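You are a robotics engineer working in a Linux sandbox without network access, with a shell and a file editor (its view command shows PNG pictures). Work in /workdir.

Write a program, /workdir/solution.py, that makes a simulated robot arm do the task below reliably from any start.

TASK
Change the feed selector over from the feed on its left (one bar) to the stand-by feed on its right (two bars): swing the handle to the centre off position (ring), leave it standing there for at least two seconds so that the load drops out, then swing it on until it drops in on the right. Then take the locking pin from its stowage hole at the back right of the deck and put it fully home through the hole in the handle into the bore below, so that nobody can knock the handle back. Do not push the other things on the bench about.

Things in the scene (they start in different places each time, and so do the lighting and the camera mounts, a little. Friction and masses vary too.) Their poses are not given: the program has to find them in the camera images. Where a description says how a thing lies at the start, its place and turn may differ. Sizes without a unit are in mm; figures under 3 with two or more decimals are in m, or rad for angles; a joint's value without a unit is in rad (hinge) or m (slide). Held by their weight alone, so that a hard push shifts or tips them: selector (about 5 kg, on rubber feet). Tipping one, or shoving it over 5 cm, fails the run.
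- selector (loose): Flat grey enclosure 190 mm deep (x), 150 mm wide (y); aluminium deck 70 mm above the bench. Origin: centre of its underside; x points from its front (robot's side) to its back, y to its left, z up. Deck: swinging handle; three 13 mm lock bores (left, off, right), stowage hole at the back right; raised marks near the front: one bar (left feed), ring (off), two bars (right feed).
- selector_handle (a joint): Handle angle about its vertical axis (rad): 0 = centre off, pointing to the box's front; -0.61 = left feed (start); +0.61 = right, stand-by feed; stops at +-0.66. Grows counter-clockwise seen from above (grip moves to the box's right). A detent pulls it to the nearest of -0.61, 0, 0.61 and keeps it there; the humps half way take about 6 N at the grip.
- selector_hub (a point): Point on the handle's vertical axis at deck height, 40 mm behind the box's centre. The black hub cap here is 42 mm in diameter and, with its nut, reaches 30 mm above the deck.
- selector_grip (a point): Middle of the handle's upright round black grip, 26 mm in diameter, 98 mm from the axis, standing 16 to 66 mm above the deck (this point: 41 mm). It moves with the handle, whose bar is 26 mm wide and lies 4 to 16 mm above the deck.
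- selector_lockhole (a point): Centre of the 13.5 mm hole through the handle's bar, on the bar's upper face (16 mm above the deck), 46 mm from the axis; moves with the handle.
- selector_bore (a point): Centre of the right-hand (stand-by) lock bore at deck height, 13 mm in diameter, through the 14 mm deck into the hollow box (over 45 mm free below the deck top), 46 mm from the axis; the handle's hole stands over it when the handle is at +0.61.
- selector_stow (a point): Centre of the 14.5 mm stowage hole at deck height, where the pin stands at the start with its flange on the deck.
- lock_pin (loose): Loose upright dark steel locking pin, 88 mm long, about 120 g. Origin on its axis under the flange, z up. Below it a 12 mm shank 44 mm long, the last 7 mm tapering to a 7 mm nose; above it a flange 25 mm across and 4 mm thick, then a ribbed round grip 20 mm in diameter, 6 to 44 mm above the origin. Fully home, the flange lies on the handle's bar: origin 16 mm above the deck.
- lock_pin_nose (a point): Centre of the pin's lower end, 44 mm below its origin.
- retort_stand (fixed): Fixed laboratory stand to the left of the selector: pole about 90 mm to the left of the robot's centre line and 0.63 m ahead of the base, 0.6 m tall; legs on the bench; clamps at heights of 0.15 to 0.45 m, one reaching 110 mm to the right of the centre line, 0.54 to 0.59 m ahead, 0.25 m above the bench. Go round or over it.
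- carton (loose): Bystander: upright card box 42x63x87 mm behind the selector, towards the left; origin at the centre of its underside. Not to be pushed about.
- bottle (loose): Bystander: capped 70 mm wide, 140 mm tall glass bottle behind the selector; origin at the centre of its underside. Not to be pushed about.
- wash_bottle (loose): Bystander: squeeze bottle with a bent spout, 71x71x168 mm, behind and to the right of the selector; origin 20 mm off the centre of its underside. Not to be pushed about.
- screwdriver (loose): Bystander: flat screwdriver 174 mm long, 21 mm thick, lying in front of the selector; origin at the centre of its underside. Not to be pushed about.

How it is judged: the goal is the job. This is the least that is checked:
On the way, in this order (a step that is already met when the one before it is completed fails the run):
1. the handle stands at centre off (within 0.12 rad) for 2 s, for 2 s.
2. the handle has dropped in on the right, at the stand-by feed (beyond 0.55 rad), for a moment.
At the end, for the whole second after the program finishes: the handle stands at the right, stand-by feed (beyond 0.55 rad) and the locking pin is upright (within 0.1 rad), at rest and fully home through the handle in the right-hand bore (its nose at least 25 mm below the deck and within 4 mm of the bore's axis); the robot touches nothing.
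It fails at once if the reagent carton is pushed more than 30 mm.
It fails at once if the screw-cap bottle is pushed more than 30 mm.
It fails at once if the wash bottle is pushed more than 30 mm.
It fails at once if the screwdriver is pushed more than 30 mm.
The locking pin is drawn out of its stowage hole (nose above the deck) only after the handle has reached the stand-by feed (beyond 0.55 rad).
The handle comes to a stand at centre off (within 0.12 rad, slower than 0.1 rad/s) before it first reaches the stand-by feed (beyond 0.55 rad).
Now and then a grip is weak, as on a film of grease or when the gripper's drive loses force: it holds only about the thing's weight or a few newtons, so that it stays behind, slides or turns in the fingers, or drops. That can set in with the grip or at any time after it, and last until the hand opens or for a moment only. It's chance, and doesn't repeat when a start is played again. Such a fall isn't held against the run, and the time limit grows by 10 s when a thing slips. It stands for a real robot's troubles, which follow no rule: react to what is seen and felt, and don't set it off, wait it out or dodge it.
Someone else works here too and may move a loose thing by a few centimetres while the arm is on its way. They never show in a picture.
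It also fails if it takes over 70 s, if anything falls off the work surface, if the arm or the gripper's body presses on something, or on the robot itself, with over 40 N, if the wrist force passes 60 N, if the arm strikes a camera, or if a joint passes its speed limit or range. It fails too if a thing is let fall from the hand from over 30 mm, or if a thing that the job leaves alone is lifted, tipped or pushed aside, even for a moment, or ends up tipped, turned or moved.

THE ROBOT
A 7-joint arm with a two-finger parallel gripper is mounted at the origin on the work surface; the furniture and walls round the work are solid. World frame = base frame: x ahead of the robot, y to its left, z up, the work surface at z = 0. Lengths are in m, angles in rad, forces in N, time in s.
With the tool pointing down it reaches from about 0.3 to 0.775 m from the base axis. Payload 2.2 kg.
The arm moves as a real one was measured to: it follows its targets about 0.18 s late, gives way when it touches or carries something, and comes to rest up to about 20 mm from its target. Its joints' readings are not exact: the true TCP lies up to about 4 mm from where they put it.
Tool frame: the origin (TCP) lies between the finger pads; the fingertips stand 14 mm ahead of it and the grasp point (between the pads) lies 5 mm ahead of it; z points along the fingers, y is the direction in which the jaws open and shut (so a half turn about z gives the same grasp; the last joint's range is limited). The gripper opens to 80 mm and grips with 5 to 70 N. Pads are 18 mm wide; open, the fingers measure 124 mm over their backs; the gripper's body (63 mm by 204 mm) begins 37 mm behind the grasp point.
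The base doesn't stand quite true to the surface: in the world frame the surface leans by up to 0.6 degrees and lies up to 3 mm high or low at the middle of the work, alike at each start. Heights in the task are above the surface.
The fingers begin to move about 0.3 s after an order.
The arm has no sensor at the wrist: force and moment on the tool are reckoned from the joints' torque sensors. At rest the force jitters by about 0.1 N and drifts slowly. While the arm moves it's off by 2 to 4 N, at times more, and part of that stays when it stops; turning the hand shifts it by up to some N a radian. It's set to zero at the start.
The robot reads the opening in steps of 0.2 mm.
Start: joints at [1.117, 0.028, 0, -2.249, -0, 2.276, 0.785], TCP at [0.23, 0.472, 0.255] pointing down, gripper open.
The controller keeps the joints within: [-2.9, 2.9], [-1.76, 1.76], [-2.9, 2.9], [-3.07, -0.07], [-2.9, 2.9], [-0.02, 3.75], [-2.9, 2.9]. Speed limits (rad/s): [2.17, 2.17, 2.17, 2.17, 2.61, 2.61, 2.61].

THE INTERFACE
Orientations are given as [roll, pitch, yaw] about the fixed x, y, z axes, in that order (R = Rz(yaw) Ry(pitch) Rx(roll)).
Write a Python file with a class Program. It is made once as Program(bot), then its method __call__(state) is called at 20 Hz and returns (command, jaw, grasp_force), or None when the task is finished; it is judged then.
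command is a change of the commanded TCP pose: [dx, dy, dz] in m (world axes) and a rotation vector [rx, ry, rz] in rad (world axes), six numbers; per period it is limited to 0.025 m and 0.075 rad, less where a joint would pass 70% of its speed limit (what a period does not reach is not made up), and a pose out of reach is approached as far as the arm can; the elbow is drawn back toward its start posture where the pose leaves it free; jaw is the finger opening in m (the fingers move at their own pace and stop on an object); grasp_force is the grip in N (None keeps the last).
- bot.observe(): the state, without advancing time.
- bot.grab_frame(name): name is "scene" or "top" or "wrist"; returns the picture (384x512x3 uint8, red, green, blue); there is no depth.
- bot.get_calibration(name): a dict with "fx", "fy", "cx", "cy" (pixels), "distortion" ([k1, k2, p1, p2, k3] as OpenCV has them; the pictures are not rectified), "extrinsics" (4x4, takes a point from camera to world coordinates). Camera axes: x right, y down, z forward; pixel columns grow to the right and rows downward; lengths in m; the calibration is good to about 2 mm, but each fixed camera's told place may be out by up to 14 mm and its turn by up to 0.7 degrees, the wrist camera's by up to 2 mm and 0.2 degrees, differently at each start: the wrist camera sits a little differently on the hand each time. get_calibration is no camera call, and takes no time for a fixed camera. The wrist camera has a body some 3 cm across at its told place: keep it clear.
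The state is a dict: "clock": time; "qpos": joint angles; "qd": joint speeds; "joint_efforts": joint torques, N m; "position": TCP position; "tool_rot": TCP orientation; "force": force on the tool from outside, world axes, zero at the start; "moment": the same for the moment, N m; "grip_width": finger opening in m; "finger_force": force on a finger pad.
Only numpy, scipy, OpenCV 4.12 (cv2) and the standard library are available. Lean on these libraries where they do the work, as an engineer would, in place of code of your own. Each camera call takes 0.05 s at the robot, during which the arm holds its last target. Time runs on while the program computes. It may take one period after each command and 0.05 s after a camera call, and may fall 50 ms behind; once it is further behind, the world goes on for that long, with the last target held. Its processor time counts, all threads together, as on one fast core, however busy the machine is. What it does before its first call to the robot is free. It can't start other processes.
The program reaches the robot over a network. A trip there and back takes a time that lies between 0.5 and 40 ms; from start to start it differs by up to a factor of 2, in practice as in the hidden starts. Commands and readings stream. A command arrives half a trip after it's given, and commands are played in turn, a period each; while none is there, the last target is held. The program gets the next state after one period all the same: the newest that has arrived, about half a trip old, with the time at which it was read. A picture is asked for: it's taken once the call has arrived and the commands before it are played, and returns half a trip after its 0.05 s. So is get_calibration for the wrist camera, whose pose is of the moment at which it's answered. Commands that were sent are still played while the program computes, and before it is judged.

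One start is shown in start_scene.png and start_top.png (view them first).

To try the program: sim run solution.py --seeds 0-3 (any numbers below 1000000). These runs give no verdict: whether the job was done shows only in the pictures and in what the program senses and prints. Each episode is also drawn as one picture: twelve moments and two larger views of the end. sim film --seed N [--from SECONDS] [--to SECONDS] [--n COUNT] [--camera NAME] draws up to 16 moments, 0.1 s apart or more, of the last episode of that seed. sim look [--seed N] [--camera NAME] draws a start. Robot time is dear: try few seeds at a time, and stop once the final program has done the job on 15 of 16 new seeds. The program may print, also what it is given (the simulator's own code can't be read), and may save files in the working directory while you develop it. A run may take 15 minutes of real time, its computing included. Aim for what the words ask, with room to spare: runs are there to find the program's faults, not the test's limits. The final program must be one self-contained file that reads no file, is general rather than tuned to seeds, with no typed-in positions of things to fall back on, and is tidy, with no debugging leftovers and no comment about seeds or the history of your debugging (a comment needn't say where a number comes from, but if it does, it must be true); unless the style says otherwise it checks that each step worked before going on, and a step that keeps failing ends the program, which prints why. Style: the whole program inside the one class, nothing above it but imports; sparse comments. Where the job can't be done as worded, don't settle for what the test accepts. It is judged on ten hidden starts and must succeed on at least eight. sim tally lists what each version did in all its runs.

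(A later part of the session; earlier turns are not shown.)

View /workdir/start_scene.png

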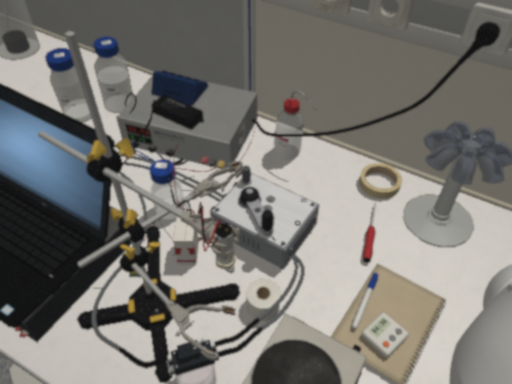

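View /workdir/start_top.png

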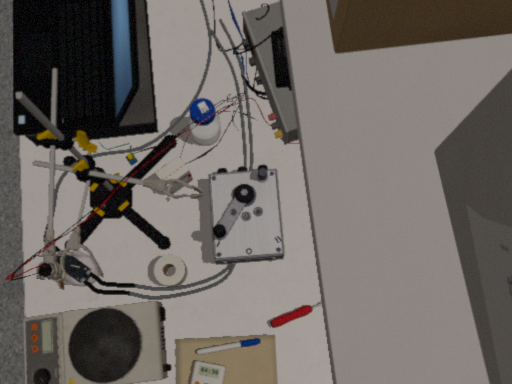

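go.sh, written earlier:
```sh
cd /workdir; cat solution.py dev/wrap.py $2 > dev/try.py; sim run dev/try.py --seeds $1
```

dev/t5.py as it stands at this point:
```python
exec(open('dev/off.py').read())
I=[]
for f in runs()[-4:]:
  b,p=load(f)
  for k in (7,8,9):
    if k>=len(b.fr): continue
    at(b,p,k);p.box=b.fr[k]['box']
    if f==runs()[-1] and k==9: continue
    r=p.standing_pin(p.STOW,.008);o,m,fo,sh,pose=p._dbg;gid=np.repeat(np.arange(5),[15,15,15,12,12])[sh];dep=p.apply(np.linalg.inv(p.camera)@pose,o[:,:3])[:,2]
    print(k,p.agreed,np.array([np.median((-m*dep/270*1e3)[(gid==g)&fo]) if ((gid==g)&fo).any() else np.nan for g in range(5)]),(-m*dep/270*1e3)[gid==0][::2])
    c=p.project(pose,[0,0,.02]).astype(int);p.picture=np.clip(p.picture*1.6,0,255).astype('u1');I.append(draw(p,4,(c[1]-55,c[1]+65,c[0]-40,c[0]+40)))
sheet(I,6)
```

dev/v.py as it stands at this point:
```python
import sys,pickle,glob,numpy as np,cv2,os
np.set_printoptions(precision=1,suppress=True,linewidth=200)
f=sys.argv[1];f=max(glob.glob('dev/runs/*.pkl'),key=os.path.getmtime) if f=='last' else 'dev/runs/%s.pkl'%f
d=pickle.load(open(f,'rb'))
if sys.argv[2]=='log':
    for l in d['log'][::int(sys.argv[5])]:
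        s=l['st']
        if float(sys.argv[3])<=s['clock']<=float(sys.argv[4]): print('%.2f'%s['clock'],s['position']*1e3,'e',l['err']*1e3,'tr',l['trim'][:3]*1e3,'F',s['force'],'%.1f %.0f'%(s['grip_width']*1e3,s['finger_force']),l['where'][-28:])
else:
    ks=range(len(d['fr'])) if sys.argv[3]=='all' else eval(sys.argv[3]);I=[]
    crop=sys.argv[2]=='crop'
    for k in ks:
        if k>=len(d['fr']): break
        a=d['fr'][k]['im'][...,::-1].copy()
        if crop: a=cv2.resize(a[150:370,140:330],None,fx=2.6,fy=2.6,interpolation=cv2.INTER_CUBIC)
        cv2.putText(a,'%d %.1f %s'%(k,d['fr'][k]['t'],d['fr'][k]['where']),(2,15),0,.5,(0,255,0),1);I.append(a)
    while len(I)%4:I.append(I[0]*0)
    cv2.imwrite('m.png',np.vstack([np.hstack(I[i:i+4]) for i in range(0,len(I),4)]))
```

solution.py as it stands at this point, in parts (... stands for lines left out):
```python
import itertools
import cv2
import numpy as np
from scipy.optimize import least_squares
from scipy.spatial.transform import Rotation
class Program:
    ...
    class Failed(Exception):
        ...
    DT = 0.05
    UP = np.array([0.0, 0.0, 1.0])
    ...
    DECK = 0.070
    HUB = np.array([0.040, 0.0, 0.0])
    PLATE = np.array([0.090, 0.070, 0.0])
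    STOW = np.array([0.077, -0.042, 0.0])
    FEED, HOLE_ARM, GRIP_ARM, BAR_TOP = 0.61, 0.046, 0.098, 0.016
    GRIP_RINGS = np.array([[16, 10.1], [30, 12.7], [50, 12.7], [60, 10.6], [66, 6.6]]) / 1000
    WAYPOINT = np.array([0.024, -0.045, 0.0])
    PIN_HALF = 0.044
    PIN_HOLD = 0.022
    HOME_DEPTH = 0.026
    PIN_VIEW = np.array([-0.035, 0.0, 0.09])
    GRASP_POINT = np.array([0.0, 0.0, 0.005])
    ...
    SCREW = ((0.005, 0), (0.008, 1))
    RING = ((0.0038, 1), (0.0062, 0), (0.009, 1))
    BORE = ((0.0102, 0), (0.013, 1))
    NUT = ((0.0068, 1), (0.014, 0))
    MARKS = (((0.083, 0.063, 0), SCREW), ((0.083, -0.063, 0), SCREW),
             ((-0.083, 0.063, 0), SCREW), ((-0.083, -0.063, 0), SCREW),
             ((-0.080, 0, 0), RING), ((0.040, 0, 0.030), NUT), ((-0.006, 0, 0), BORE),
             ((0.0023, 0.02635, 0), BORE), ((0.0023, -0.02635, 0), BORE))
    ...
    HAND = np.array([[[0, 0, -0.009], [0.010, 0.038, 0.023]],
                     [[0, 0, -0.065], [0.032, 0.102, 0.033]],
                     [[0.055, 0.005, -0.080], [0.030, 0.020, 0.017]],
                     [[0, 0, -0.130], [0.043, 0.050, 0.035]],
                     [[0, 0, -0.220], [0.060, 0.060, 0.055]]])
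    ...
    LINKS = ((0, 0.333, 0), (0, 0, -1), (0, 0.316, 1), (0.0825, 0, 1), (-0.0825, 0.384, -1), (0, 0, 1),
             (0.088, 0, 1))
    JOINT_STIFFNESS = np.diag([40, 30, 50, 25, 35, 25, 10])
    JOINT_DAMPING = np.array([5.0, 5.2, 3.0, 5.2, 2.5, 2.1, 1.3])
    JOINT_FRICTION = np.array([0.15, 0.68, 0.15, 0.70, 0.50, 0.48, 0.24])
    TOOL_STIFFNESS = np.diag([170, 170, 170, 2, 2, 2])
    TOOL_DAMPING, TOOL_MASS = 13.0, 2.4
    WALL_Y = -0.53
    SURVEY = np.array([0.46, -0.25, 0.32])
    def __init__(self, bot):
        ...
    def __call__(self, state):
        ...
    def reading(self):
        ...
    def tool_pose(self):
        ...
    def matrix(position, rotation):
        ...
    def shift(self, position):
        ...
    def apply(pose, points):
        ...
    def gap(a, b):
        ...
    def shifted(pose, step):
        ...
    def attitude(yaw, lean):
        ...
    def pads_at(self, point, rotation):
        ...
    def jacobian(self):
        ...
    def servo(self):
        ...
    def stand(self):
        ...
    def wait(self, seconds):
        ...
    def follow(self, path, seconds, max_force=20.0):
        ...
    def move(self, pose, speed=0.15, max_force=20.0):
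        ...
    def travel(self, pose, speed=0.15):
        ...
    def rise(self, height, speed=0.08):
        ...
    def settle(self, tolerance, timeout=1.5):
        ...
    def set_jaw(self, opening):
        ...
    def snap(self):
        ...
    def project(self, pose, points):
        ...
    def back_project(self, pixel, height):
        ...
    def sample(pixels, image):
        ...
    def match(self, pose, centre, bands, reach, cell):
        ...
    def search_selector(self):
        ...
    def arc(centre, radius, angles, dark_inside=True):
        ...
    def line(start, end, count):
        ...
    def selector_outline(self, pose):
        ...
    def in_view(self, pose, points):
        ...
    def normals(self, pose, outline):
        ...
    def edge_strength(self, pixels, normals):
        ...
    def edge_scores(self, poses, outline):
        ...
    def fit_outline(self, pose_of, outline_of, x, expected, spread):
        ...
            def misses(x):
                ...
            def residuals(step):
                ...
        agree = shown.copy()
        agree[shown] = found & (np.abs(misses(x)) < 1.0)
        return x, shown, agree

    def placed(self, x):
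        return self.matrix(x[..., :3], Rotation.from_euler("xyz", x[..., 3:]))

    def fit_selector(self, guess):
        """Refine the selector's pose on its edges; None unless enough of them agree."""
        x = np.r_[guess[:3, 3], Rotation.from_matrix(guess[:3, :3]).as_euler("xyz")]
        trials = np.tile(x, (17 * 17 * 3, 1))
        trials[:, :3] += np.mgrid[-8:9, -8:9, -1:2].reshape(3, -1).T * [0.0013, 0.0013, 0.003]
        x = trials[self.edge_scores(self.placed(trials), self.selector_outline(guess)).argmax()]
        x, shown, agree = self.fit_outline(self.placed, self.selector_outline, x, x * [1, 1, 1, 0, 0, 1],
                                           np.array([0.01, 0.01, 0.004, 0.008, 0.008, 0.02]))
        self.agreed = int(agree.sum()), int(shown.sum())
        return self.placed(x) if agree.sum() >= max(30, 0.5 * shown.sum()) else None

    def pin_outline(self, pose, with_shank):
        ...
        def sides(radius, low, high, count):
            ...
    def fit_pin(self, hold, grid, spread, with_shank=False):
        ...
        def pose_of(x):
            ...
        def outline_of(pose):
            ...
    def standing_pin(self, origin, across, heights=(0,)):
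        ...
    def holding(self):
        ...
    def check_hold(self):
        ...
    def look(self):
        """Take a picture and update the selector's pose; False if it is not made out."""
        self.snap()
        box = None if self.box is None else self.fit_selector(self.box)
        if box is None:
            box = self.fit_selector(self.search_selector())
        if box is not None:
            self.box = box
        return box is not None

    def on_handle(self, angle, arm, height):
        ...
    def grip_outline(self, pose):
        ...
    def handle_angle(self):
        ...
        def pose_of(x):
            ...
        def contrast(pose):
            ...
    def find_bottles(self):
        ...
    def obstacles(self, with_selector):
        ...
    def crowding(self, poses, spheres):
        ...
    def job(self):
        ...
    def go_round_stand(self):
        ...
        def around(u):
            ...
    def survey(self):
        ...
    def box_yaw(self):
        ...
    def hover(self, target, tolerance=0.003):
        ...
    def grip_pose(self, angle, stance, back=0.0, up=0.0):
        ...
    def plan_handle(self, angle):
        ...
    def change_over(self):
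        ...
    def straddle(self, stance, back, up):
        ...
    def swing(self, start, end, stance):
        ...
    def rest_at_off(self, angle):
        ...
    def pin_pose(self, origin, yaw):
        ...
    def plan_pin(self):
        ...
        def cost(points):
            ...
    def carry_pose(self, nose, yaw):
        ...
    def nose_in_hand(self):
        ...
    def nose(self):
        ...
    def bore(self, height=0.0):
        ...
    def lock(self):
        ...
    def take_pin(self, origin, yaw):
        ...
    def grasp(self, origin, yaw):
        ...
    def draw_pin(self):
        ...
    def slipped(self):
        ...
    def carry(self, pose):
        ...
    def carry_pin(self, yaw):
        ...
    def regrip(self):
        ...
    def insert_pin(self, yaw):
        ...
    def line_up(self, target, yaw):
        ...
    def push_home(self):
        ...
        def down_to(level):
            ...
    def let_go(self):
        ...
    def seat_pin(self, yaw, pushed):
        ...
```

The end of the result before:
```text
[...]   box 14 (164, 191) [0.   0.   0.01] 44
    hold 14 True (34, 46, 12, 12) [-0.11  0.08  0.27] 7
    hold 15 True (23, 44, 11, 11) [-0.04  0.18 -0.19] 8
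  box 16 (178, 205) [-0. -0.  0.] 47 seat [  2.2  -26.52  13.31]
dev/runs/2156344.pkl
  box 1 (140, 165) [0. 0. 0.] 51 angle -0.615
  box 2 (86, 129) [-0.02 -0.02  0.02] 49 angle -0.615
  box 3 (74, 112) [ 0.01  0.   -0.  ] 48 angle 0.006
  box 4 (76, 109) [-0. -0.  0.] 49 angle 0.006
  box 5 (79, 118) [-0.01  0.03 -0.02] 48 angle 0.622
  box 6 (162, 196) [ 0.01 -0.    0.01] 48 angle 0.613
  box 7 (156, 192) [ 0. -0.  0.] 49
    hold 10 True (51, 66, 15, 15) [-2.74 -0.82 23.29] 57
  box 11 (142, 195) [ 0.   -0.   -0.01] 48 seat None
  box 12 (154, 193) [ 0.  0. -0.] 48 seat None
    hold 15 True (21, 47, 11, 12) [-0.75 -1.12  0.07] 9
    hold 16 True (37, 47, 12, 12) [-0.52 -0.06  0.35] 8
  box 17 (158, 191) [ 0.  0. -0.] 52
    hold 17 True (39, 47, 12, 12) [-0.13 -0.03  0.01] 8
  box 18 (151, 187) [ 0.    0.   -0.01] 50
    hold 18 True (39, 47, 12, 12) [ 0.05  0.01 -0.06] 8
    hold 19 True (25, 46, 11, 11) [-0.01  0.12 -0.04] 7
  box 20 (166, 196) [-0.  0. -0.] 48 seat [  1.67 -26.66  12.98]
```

```bash
cd /workdir && cat > dev/t5.py <<'E'
exec(open('dev/off.py').read())
rng=np.random.default_rng(0);wrong=[];res={}
for f in runs()[-7:]:
    b,p=load(f)
    for k,fr in enumerate(b.fr):
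        if fr.get('ok') and k and k<16:
            for n in range(4):
                at(b,p,k);a=rng.uniform(0,6.28);d=rng.uniform(.012,.045)
                if n==0:a=rng.choice([0,1.57,3.14,4.71])
                g=fr['box']@p.matrix([d*np.cos(a),d*np.sin(a),0],Rotation.from_euler('z',rng.normal()*.1*(n>1)))
                r=p.fit_selector(g);ag=p.agreed
                if np.linalg.norm((p._dbg[4]-fr['box'])[:3,3])>.003: wrong.append(ag[0]/max(ag[1],60))
                p.box=g;ok=p.look();e=np.linalg.norm((p.box-fr['box'])[:3,3])
                res.setdefault(min(k,8),[]).append('none' if not ok else 'ok' if e<.003 else 'BAD')
print(np.sort(wrong)[::-1][:25],len(wrong))
from collections import Counter
for k in res: print(k,Counter(res[k]))
E
python3 dev/t5.py
```

```text
[0.46 0.44 0.42 0.35 0.35 0.33 0.33 0.32 0.32 0.32 0.31 0.31 0.31 0.31 0.31 0.31 0.3  0.3  0.3  0.3  0.3  0.29 0.28 0.28 0.28] 245
1 Counter({'ok': 28})
2 Counter({'ok': 28})
3 Counter({'ok': 28})
4 Counter({'ok': 28})
5 Counter({'ok': 28})
6 Counter({'ok': 28})
7 Counter({'ok': 28})
8 Counter({'ok': 68})
```

```bash
cd /workdir && python3 - <<'E'
s=open('solution.py').read()
s=s.replace("def fit_selector(self, guess):","def fit_selector(self, guess, share):").replace("None unless enough of them agree","None unless that share of them agrees")
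s=s.replace("max(30, 0.5 * shown.sum())","max(30, share * shown.sum())").replace("self.fit_selector(self.box)","self.fit_selector(self.box, 0.52)").replace("self.fit_selector(self.search_selector())","self.fit_selector(self.search_selector(), 0.42)")
open('solution.py','w').write(s)
E
cat > dev/slipA.py <<'E'

_B2=Program
class Program(_B2):
    _n=0;_on=False
    def __call__(s,st):
        r=super().__call__(st)
        if r is None: return r
        if 'carry_pin/carry' in s._where():
            s._n+=1
            if s._n==N0: s._on=True;s._t=st['clock'];print('LOOSE',st['clock'])
        if s._on and (s.jaw>.02 or st['clock']>s._t+DUR): s._on=False
        return (r[0],0.0204,r[2]) if s._on else r
N0=8;DUR=20
E
sed 's/DUR=20/DUR=0.2/' dev/slipA.py > dev/slipB.py
bash dev/go.sh 20 dev/slipA.py | cut -c1-200; bash dev/go.sh 22 dev/slipB.py | cut -c1-200
```

```text
seed 20: ran (46.29 s, 1.67 s of it while the program computed)
  peaks (forces smoothed over 0.04 s; joint_speed as a share of its limit): {'wrist_N': 10.72, 'joint_speed': 0.45}
  printed:
    0 5.8 look True (187, 222) [ 517.9 -245.9   68. ] [ 0.005 -0.002 -0.067] w 79.9
       angle -0.6088636279787119
    plan (np.float64(0.06207608760820746), (0.0, 0.1), (np.float64(0.02), np.float64(0.04)))
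    1 8.1 look True (138, 168) [ 514.1 -246.7   66.8] [ 0.003  0.006 -0.065] w 59.9
       angle -0.6145536592637858
    2 10.0 look True (82, 128) [ 516.3 -245.2   67.5] [ 0.001  0.    -0.063] w 59.9
       angle -0.6123768634105274
    3 13.7 look True (70, 113) [ 517.4 -246.    67.2] [ 0.002  0.001 -0.063] w 42.0
       angle 0.0037443900671048536
    4 16.1 look True (71, 109) [ 517.4 -245.9   67.1] [ 0.001  0.    -0.063] w 42.0
       angle 0.004044093616265382
    5 19.6 look True (74, 118) [ 518.5 -246.    66.9] [ 0.004  0.001 -0.068] w 42.0
       angle 0.614744516124188
    6 21.9 look True (163, 202) [ 518.8 -244.3   68.3] [ 0.004 -0.002 -0.065] w 49.9
    plan 0.30312409710200616 0.008422526494766788 0.08029287653864069 [-0.8 -0.1] {'wash': array([ 0.60546828, -0.46253205,  0.133     ]), 'glass': array([ 0.75814342, -0.21846777,  0.13      ])}
    7 24.3 look True (118, 148) [ 518.  -247.2   67.7] [ 0.001  0.001 -0.068] w 40.0
       pin 7  (60, 69, 15, 15) (array([ 0.1, -0.1, -0.1]), array([0.005, 0.003, 0.   ]))
       pin 8  (50, 69, 15, 15) (array([ 0.2,  1.7, -0.1]), array([-0.006,  0.007, -0.   ]))
       pin 9  (51, 55, 15, 15) (array([ 0.5,  1. , -0. ]), array([-0.001,  0.005, -0.   ]))
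       pin 10  (15, 44, 10, 10) (array([-0.1, -0.7,  0.9]), array([-0.001,  0.   ,  0.   ]))
       pin 11  (31, 43, 10, 10) (array([-0.1, -0.1,  0. ]), array([-0.001,  0.007,  0.   ]))
       pin 12  (31, 43, 10, 10) (array([-0.1, -0. , -0.3]), array([ 0.   ,  0.002, -0.   ]))
    LOOSE 30.6667
       pin 13  (33, 43, 10, 10) (array([-0.1,  0.1, -0.2]), array([-0.   ,  0.002,  0.   ]))
       pin 14  (16, 46, 1, 13) None
       pin 14  (47, 66, 15, 15) (array([ -0.5,   0.8, -13.3]), array([ 0.016, -0.036,  0.   ]))
    The pin slipped in the fingers; gripping it afresh.
    15 31.9 look True (74, 93) [ 517.7 -245.8   65.7] [ 0.003  0.004 -0.071] w 20.4
       pin 15  (11, 65, 3, 15) None
       pin 15  (22, 81, 1, 15) None
    16 34.8 look True (141, 177) [ 516.8 -247.4   67.1] [-0.003  0.002 -0.067] w 34.0
       pin 16  (16, 69, 9, 15) None
    seat None (16, 69, 9, 15)
    17 36.4 look True (112, 141) [ 517.5 -247.6   67.1] [ 0.004  0.003 -0.068] w 34.0
       pin 17  (25, 69, 5, 15) None
    18 38.1 look True (144, 177) [ 516.6 -247.3   67. ] [-0.002  0.002 -0.068] w 34.0
       pin 18  (20, 69, 10, 15) None
    seat None (20, 69, 10, 15)
    19 39.8 look True (120, 144) [ 517.5 -247.6   67. ] [ 0.004 -0.    -0.069] w 34.0
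       pin 19  (28, 69, 7, 15) None
    20 41.4 look True (143, 177) [ 516.7 -247.3   67. ] [-0.002  0.001 -0.068] w 34.0
       pin 20  (15, 69, 11, 15) None
    seat None (15, 69, 11, 15)
    21 43.1 look True (118, 144) [ 517.5 -247.6   67. ] [ 0.003  0.    -0.068] w 34.0
       pin 21  (26, 69, 12, 15) None
    22 44.7 look True (144, 177) [ 516.7 -247.3   67. ] [-0.002  0.002 -0.067] w 34.0
       pin 22  (17, 69, 10, 15) None
    seat None (17, 69, 10, 15)
    Stopped at 44.7 s: the pin stands neither in its stowage hole nor fully home in the bore
    saved 191070980
seed 20 drawn, picture: /workdir/pics/film_18_20.png
1 run
seed 22: ran (49.23 s, 1.38 s of it while the program computed)
  peaks (forces smoothed over 0.04 s; joint_speed as a share of its limit): {'wrist_N': 9.57, 'joint_speed': 0.45}
  printed:
    0 5.9 look True (184, 222) [ 511.9 -291.1   66.2] [ 0.002 -0.001  0.001] w 79.9
       angle -0.60764270817529
    plan (np.float64(0.05), (0.0, 0.1), (np.float64(0.02), np.float64(0.04)))
    1 8.0 look True (135, 167) [ 509.6 -291.9   65.8] [-0.003  0.002  0.002] w 59.9
       angle -0.6088201057217127
    2 9.8 look True (92, 130) [ 510.5 -290.1   65.9] [-0.005 -0.005  0.003] w 59.9
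       angle -0.6070974688793496
    3 13.4 look True (76, 109) [ 511.6 -290.9   65.6] [-0.001  0.002  0.004] w 42.0
       angle -7.685786193632803e-05
    4 15.9 look True (74, 109) [ 511.7 -290.8   65.5] [-0.001 -0.     0.003] w 42.0
       angle 0.0007644194693047048
    5 19.3 look True (79, 117) [ 512.5 -290.7   64.9] [ 0.001 -0.    -0.004] w 42.0
       angle 0.6151040217098653
    6 21.7 look True (153, 192) [ 512.7 -289.5   66.3] [ 0.002 -0.001 -0.   ] w 49.9
    plan 0.57874713916309 0.4030993652444844 0.029647773918605354 [-1.5 -2. ] {'wash': array([ 0.56840367, -0.46314922,  0.133     ]), 'glass': array([ 0.74916953, -0.19881808,  0.13      ])}
    7 25.6 look True (127, 172) [ 512.  -292.4   66.5] [-0.003  0.009 -0.003] w 40.0
       pin 7  (61, 69, 15, 15) (array([-0.2,  0.1, -0.3]), array([ 0.011, -0.   , -0.   ]))
       pin 8  (69, 69, 15, 15) (array([ 0.6,  2.4, -0.7]), array([ 0.014, -0.002,  0.   ]))
       pin 9  (51, 54, 15, 15) (array([ 0.4,  1.2, -0.1]), array([ 0.004, -0.002,  0.   ]))
       pin 10  (19, 44, 11, 11) (array([ 0. ,  0. , -0.4]), array([-0.   ,  0.001,  0.   ]))
       pin 11  (34, 44, 11, 11) (array([0. , 0.1, 0.3]), array([-0.001, -0.01 , -0.   ]))
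       pin 12  (35, 46, 11, 11) (array([-0.,  0.,  0.]), array([-0.001, -0.002, -0.   ]))
    LOOSE 32.0417
       pin 13  (34, 46, 11, 11) (array([-0. , -0.1,  0.1]), array([ 0.002, -0.005,  0.   ]))
       pin 14  (17, 46, 11, 13) (array([0. , 0.4, 0. ]), array([ 0.,  0., -0.]))
       pin 15  (16, 46, 11, 11) (array([ 0.1,  0.4, -0. ]), array([ 0.   , -0.001,  0.   ]))
       pin 16  (17, 44, 11, 11) (array([ 0. ,  0.5, -0. ]), array([ 0.001,  0.   , -0.   ]))
       pin 17  (17, 44, 11, 11) (array([ 0. ,  0.4, -0.2]), array([ 0., -0.,  0.]))
       pin 18  (16, 44, 9, 11) (array([0. , 0.1, 0. ]), array([-0.001,  0.001,  0.   ]))
       pin 19  (17, 44, 10, 11) (array([ 0. ,  0.5, -0.2]), array([-0.   ,  0.001,  0.   ]))
       pin 20  (15, 47, 4, 12) None
       pin 20  (39, 62, 15, 15) (array([ -0.4,   0.8, -13.3]), array([ 0.005,  0.009, -0.   ]))
    The pin slipped in the fingers; gripping it afresh.
    21 35.2 look True (103, 154) [ 512.2 -292.6   65.8] [-0.006  0.001 -0.004] w 19.1
       pin 21  (42, 62, 15, 15) (array([-0.2, -0.1, -0.4]), array([ 0.015,  0.005, -0.   ]))
    22 36.3 look True (82, 126) [ 512.7 -291.8   65.9] [-0.006 -0.    -0.003] w 19.1
       pin 22  (47, 60, 14, 15) (array([-0. ,  0.1,  0.2]), array([ 0.013, -0.001,  0.   ]))
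       pin 23  (21, 44, 0, 11) None
       pin 23  (37, 43, 10, 10) (array([-0.1, -0.8,  6.5]), array([ 0.007, -0.008,  0.   ]))
       pin 24  (33, 44, 11, 11) (array([-0.1, -0. , -0.1]), array([ 0.003,  0.001, -0.   ]))
       pin 25  (36, 44, 11, 11) (array([-0.1, -0. , -0. ]), array([ 0.003, -0.001,  0.   ]))
       pin 26  (34, 43, 10, 10) (array([-0.1, -0.1, -0.1]), array([ 0.003, -0.002,  0.   ]))
       pin 27  (34, 44, 10, 11) (array([-0.1,  0.1, -0.1]), array([ 0.002, -0.001,  0.   ]))
       pin 28  (35, 44, 11, 11) (array([-0.1,  0. , -0.2]), array([ 0.003, -0.001,  0.   ]))
    29 42.1 look True (100, 136) [ 511.6 -292.3   64.9] [-0.004 -0.002 -0.002] w 19.1
       pin 29  (31, 46, 9, 11) (array([-0. ,  0.2,  0.1]), array([-0.001, -0.015, -0.   ]))
    miss 0.0006089231779223122 0.011108323739890694
       pin 30  (22, 44, 9, 10) (array([-0.2, -0.4,  0.2]), array([-0.   ,  0.005,  0.   ]))
    pushed [ 0.00307578 -0.02553208 -0.02618721]
    31 47.6 look True (141, 183) [ 512.1 -292.6   65.6] [-0.006  0.002 -0.003] w 34.0
       pin 31  (50, 69, 15, 15) (array([-0.2, -0.6,  3.5]), array([-0.008,  0.008,  0.   ]))
    seat [ 0.00195699 -0.02714212  0.01951813] (50, 69, 15, 15)
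    saved 224310690
seed 22 drawn, picture: /workdir/pics/film_19_22.png
1 run
```

```bash
cd /workdir && cat > dev/t6.py <<'E'
exec(open('dev/off.py').read())
I=[]
for f,ks in (('191070980',(13,14,15,16,17)),('224310690',(13,14,16,20,23))):
    b,p=load('dev/runs/%s.pkl'%f)
    for k in ks:
        at(b,p,k);p._dbg=b.fr[k]['dbg'];p.picture=(255*(p.picture/255)**.6).astype(np.uint8)
        I.append(draw(p,2.4,(130,360,170,330)) if k!=16 or f!='191070980' else cv2.resize(p.picture[...,::-1],(384,552)))
sheet([i[:550,:380] for i in I],5)
E
python3 dev/t6.py; python3 dev/v.py 191070980 log 30 33 2 | cut -c1-200;python3 dev/v.py 224310690 log 31.5 42 4 | cut -c1-200
```

View /workdir/m.png

```text
30.05 [ 591.2 -292.3  150. ] e [ 0.5 -0.2 -1.2  0.  -0.6  0. ] tr [ 1.5 -0.3  5.7] F [ 6.6 -5.1  0.4] 19.1 40 lock/carry_pin/carry
30.28 [ 591.2 -292.3  150. ] e [ 0.6 -0.2 -0.8 -0.  -0.7 -0. ] tr [ 1.6 -0.3  5.6] F [ 6.4 -5.4  0.1] 19.1 40 lock/carry_pin/carry
30.38 [ 591.2 -292.3  150. ] e [ 0.1 -0.2 -0.8 -0.1 -0.8  5.7] tr [ 1.6 -0.4  5.5] F [ 6.4 -5.4  0.3] 19.1 40 lock/carry_pin/carry
30.62 [ 588.8 -291.3  148.1] e [  1.   -1.2   1.1  -0.4  -1.6 -32.7] tr [ 1.6 -0.4  5.5] F [ 6.7 -5.   0.5] 19.1 40 lock/carry_pin/carry
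30.72 [ 587.2 -291.2  147.6] e [ -0.3  -1.5   1.6   0.4  -1.2 -14.1] tr [ 1.6 -0.5  5.6] F [ 6.6 -4.8  0.3] 19.1 40 lock/carry_pin/carry
30.82 [ 585.1 -291.4  147.6] e [-1.9 -1.4  1.6  1.4 -1.2  5.6] tr [ 1.6 -0.6  5.6] F [ 6.3 -5.9  0.2] 19.1 40 lock/carry_pin/carry
31.04 [ 575.6 -293.1  148.4] e [  3.    0.2   0.6  -0.7   0.8 -40.3] tr [ 1.7 -0.6  5.7] F [ 6.2 -3.8 -0.5] 19.7 2 lock/carry_pin/carry
31.14 [ 572.6 -293.9  149.8] e [ 0.7  0.8 -0.8 -0.2  1.6 -4.5] tr [ 1.7 -0.5  5.6] F [ 6.1 -3.6 -0.7] 20.4 0 lock/carry_pin/carry
31.46 [ 560.3 -293.7  151.5] e [  10.9   -0.2   -1.    -1.     3.3 -136.5] tr [ 2.5 -0.5  5.6] F [ 8.1 -4.9  0.5] 20.4 0 lock/carry_pin/regrip/settle
31.56 [ 558.5 -293.5  151.2] e [  12.7   -0.4   -0.6   -1.4    2.7 -145.9] tr [ 4.3 -0.6  5.5] F [ 8.7 -4.5  0.6] 20.4 0 lock/carry_pin/regrip/settle
31.66 [ 559.1 -293.   151.4] e [  12.1   -0.9   -0.9   -1.2    3.5 -113.7] tr [ 6.  -0.7  5.4] F [ 8.8 -5.4 -0.5] 20.4 0 lock/carry_pin/regrip/settle
31.76 [ 563.  -291.7  153.7] e [  8.2  -2.2  -3.2   2.8   7.8 -31.7] tr [ 7.3 -1.   5. ] F [ 6.7 -6.6  0.5] 20.4 0 lock/carry_pin/regrip/settle
31.86 [ 570.  -290.2  156.4] e [ 1.2 -3.8 -5.8  9.2 14.5 26.1] tr [ 7.7 -1.4  4.3] F [ 6.2 -5.3  1.2] 20.4 0 lock/carry_pin/regrip/settle
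32.23 [ 573.2 -290.1  149.8] e [-1.9 -3.8  0.7  4.6  1.  35.2] tr [ 7.5 -2.   3.9] F [ 6.8 -5.5  1.5] 20.4 0 lock/let_go/set_jaw/wait
32.33 [ 573.1 -290.3  149.4] e [-1.8 -3.6  1.1  4.5  0.4 35.3] tr [ 7.2 -2.5  4.1] F [ 7.1 -4.9  1.5] 20.4 0 lock/let_go/set_jaw/wait
32.42 [ 573.  -290.6  149.6] e [-1.8 -3.3  1.   4.8  0.4 29.4] tr [ 7.  -3.   4.2] F [ 6.9 -4.6  1.2] 20.4 0 lock/let_go/set_jaw/wait
32.52 [ 573.  -291.1  150. ] e [-1.8 -2.8  0.6  4.8 -0.4 22.9] tr [ 6.7 -3.4  4.3] F [ 6.9 -4.5  0.7] 20.4 0 lock/let_go/set_jaw/wait
32.62 [ 572.7 -291.5  150.6] e [-1.4 -2.4 -0.   3.8 -3.6 18.9] tr [ 6.5 -3.8  4.3] F [ 7.4 -4.3  0.5] 27.2 0 lock/let_go/set_jaw/wait
32.73 [ 572.5 -292.   151. ] e [-1.3 -1.9 -0.5  3.5 -5.2 17. ] tr [ 6.3 -4.   4.3] F [ 7.4 -3.9  0. ] 33.1 0 lock/let_go/set_jaw/wait
32.83 [ 572.4 -292.4  151.1] e [-1.2 -1.6 -0.6  3.7 -5.2 15.9] tr [ 6.2 -4.3  4.2] F [ 7.1 -3.8 -0.2] 33.8 0 lock/let_go/set_jaw/wait
32.92 [ 572.3 -292.7  151.1] e [-1.  -1.3 -0.6  3.7 -5.2 15.4] tr [ 6.  -4.5  4.1] F [ 7.2 -3.8 -0. ] 34.0 0 t_go/rise/travel/move/follow
31.77 [ 588.9 -330.9  146.6] e [ 0.2 -0.7 -0.6 -0.2 -0.1 -3.4] tr [ 1.2 -2.   5.3] F [ 2.8  2.  -1.8] 19.1 40 lock/carry_pin/carry
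32.09 [ 584.7 -331.2  145. ] e [ 0.1 -0.9  1.2  0.  -5.1 11.7] tr [ 1.2 -2.2  5.4] F [ 2.4  1.7 -1.2] 19.1 40 lock/carry_pin/carry
32.42 [ 573.5 -333.3  145.9] e [ 2.7  0.2  0.6  6.5 -4.3 27.1] tr [ 1.3 -2.2  5.5] F [ 3.8 -0.5 -2. ] 20.0 0 lock/carry_pin/carry
32.74 [ 561.3 -334.8  148.8] e [ 4.   0.3 -1.9  4.9 -0.9 46.3] tr [ 1.3 -2.2  5.4] F [2.3 2.  2.6] 19.1 40 lock/carry_pin/carry
32.94 [ 554.9 -335.3  148.8] e [-0.9 -0.6 -1.5  4.7 -1.1 -3.5] tr [ 1.4 -2.2  5.3] F [3.8 2.  1.6] 19.1 40 lock/carry_pin/carry
33.27 [ 543.8 -337.   148.7] e [ 0.3 -0.1 -1.2  3.7 -1.7  4.6] tr [ 1.6 -2.2  5.2] F [4.  0.5 0.8] 19.1 40 lock/carry_pin/carry
33.58 [ 537.7 -337.8  148.7] e [-0.2 -0.1 -0.9  3.5 -1.4  6.8] tr [ 1.6 -2.2  5. ] F [ 3.4  0.7 -0.3] 19.1 40 lock/carry_pin/carry
33.91 [ 537.2 -337.9  148.7] e [-1.6 -0.3 -0.9  3.6 -1.4 -3.7] tr [ 1.3 -2.3  4.8] F [ 3.8  1.  -0.1] 19.1 40 lock/carry_pin/carry
34.11 [ 536.9 -338.3  148.9] e [-1.5  0.1  0.4  3.8 -1.2 -2.5] tr [ 0.8 -2.3  4.7] F [ 3.5  1.4 -1. ] 19.1 40 lock/carry_pin/carry
34.43 [ 535.  -339.3  154.8] e [ 0.5  1.2  0.6  0.8 -3.7  1.3] tr [ 0.9 -2.   4.6] F [ 3.1  1.3 -1.6] 19.1 40 lock/carry_pin/carry
34.76 [ 534.8 -338.8  161.6] e [ 0.8  0.7 -0.2 -0.3 -3.1  1.2] tr [ 1.1 -1.8  4.5] F [ 3.3  1.6 -2.1] 19.1 40 lock/carry_pin/carry
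35.17 [ 535.1 -337.6  161.5] e [-0.2 -1.   0.3 -1.6  0.1 -1.1] tr [ 1.1 -1.9  4.6] F [ 3.7  1.1 -2.2] 19.1 40 carry_pin/regrip/move/follow
35.57 [ 534.  -339.1  161.5] e [ 0.9  0.5 -0.  -2.1  0.4  2.4] tr [ 1.3 -1.8  4.7] F [ 3.9  1.5 -2.1] 19.1 40 carry_pin/regrip/move/follow
35.77 [ 534.4 -336.8  159.1] e [ 1.2 -1.2 -1.2 -4.8  1.  -3.5] tr [ 1.6 -1.9  4.4] F [ 3.4  1.8 -1.1] 19.1 40 carry_pin/regrip/move/follow
35.97 [ 534.6 -336.3  151.4] e [ 1.8 -0.9  1.5 -2.9 -5.  -6.9] tr [ 2.1 -2.3  4.5] F [ 3.7  2.9 -1.7] 19.1 40 carry_pin/regrip/move/follow
36.17 [ 536.7 -337.6  149.3] e [ 0.2  0.8  1.1 -0.8 -2.6 -4. ] tr [ 2.3 -2.2  5. ] F [ 3.2  2.9 -2.4] 19.1 40 lock/carry_pin/regrip/settle
36.56 [ 537.6 -336.8  149.6] e [-0.7  0.1  0.6 -0.5 -1.4 -3.7] tr [ 2.2 -2.1  5.2] F [ 2.9  2.7 -3.1] 19.1 40 lock/carry_pin/regrip/wait
36.76 [ 537.6 -336.8  149.6] e [-0.7  0.1  0.5 -0.5 -1.4 -2.8] tr [ 2.  -2.   5.4] F [ 3.   2.5 -2.9] 19.1 40 carry_pin/regrip/move/follow
36.96 [ 537.9 -337.   149.8] e [-0.9  0.3 -0.4  0.5 -0.8 -1.4] tr [ 1.8 -2.   5.4] F [ 3.2  2.3 -1.4] 23.8 0 carry_pin/regrip/move/follow
37.16 [ 538.2 -336.4  146.2] e [-0.1 -0.2 -2.6  2.7 -0.9 -2.5] tr [ 1.6 -1.9  4.8] F [4.  3.2 1.2] 24.1 0 carry_pin/regrip/move/follow
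37.36 [ 538.3 -336.4  137.1] e [ 1.  -0.2  0.9  2.2  0.3 -2.2] tr [ 1.6 -2.   4.7] F [2.8 3.3 0.8] 24.1 0 /carry_pin/regrip/grasp/wait
37.56 [ 538.5 -336.5  135.2] e [ 0.9 -0.1  2.   1.3  1.3 -1.8] tr [ 1.6 -2.   4.7] F [2.6 2.6 0.9] 24.1 0 /carry_pin/regrip/grasp/wait
37.76 [ 538.8 -336.1  135.2] e [ 0.6 -0.5  2.   0.7  1.7 -2.4] tr [ 1.6 -2.   4.7] F [2.4 2.4 1.3] 19.1 40 /carry_pin/regrip/grasp/wait
37.96 [ 538.8 -336.2  135.2] e [ 0.6 -0.4  2.   0.1  2.  -2.1] tr [ 1.6 -2.   4.7] F [2.4 2.7 1.4] 19.1 40 /carry_pin/regrip/grasp/wait
38.36 [ 538.7 -336.2  135.2] e [ 0.   0.   0.2 -0.6  0.4  0.2] tr [ 1.6 -2.   4.7] F [2.3 2.7 1.6] 19.1 40 grip/rise/travel/move/follow
38.56 [ 539.1 -336.2  136.3] e [-0.3  0.   3.3 -0.3  1.9  0.1] tr [ 1.6 -2.   5.3] F [ 2.2  2.6 -1. ] 19.1 40 grip/rise/travel/move/follow
38.76 [ 539.  -335.6  143.3] e [-0.3 -0.6  1.2 -1.5  1.6 -0.4] tr [ 1.5 -2.1  6. ] F [ 1.3  2.  -2.1] 19.1 40 lock/carry_pin/carry
39.08 [ 537.2 -335.7  146.5] e [ 0.5 -0.5 -1.5 -2.5 -0.3  1.5] tr [ 1.5 -2.3  5.7] F [ 2.6  2.5 -2.1] 19.1 40 lock/carry_pin/carry
39.28 [ 536.4 -336.1  146.3] e [-0.2 -0.3 -1.4 -0.1  3.4  3.1] tr [ 1.5 -2.3  5.3] F [ 3.5  2.3 -1.9] 19.1 40 lock/carry_pin/carry
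39.61 [ 536.3 -335.3  146.1] e [-0.3 -1.1 -1.  -1.5  2.8  2.5] tr [ 1.4 -2.6  5. ] F [ 3.3  2.2 -1.8] 19.1 40 lock/carry_pin/carry
39.93 [ 537.3 -336.1  150.4] e [-1.3 -0.2 -1.3  0.3  3.9  1.3] tr [ 1.2 -2.8  4.8] F [ 3.   1.9 -2.3] 19.1 40 lock/carry_pin/carry
40.25 [ 536.7 -336.1  157.4] e [-0.8 -0.2 -1.5  0.8 -0.2 -1.8] tr [ 0.8 -2.8  4.6] F [ 3.2  2.  -2.7] 19.1 40 lock/carry_pin/carry
40.45 [ 536.6 -336.   159.3] e [-0.6 -0.3  0.2  0.7 -0.5 -2. ] tr [ 0.7 -2.9  4.5] F [ 3.5  2.1 -2.3] 19.1 40 lock/carry_pin/move/follow
40.77 [ 536.3 -336.4  159.3] e [-0.9  0.6  0.5  0.7 -0.6 -1.3] tr [ 0.5 -2.8  4.7] F [ 3.9  2.  -2.4] 19.1 40 lock/carry_pin/move/follow
40.98 [ 531.7 -333.5  157.9] e [-1.   1.8  2.  -1.4 -3.6 -1.1] tr [ 0.2 -2.5  5. ] F [ 4.3  1.9 -1. ] 19.1 40 lock/carry_pin/move/follow
41.17 [ 522.9 -327.2  158.3] e [ 0.3  2.   1.5 -0.3 -0.3 -1.6] tr [ 0.1 -2.   5.4] F [ 3.4  2.3 -1.6] 19.1 40 lock/carry_pin/move/follow
41.38 [ 515.3 -320.4  160.7] e [ 1.3  0.9 -0.9 -0.5  2.2  2.3] tr [ 0.4 -1.7  5.4] F [ 2.4  1.2 -0.6] 19.1 40 ck/insert_pin/line_up/settle
41.58 [ 513.2 -317.5  161.4] e [ 1.3 -0.2 -1.6 -0.8  3.4  1.4] tr [ 0.8 -1.7  5. ] F [ 2.4  1.4 -0.9] 19.1 40 ck/insert_pin/line_up/settle
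41.77 [ 513.  -317.4  161.2] e [ 1.3 -0.2 -1.4 -0.1  2.6  0.1] tr [ 1.1 -1.7  4.6] F [ 2.8  1.2 -0.6] 19.1 40 ck/insert_pin/line_up/settle
41.98 [ 512.9 -317.6  161.2] e [ 1.4  0.  -1.4  1.7  1.3 -2.4] tr [ 1.5 -1.7  4.2] F [ 2.9  1.5 -0.6] 19.1 40 ck/insert_pin/line_up/settle
```

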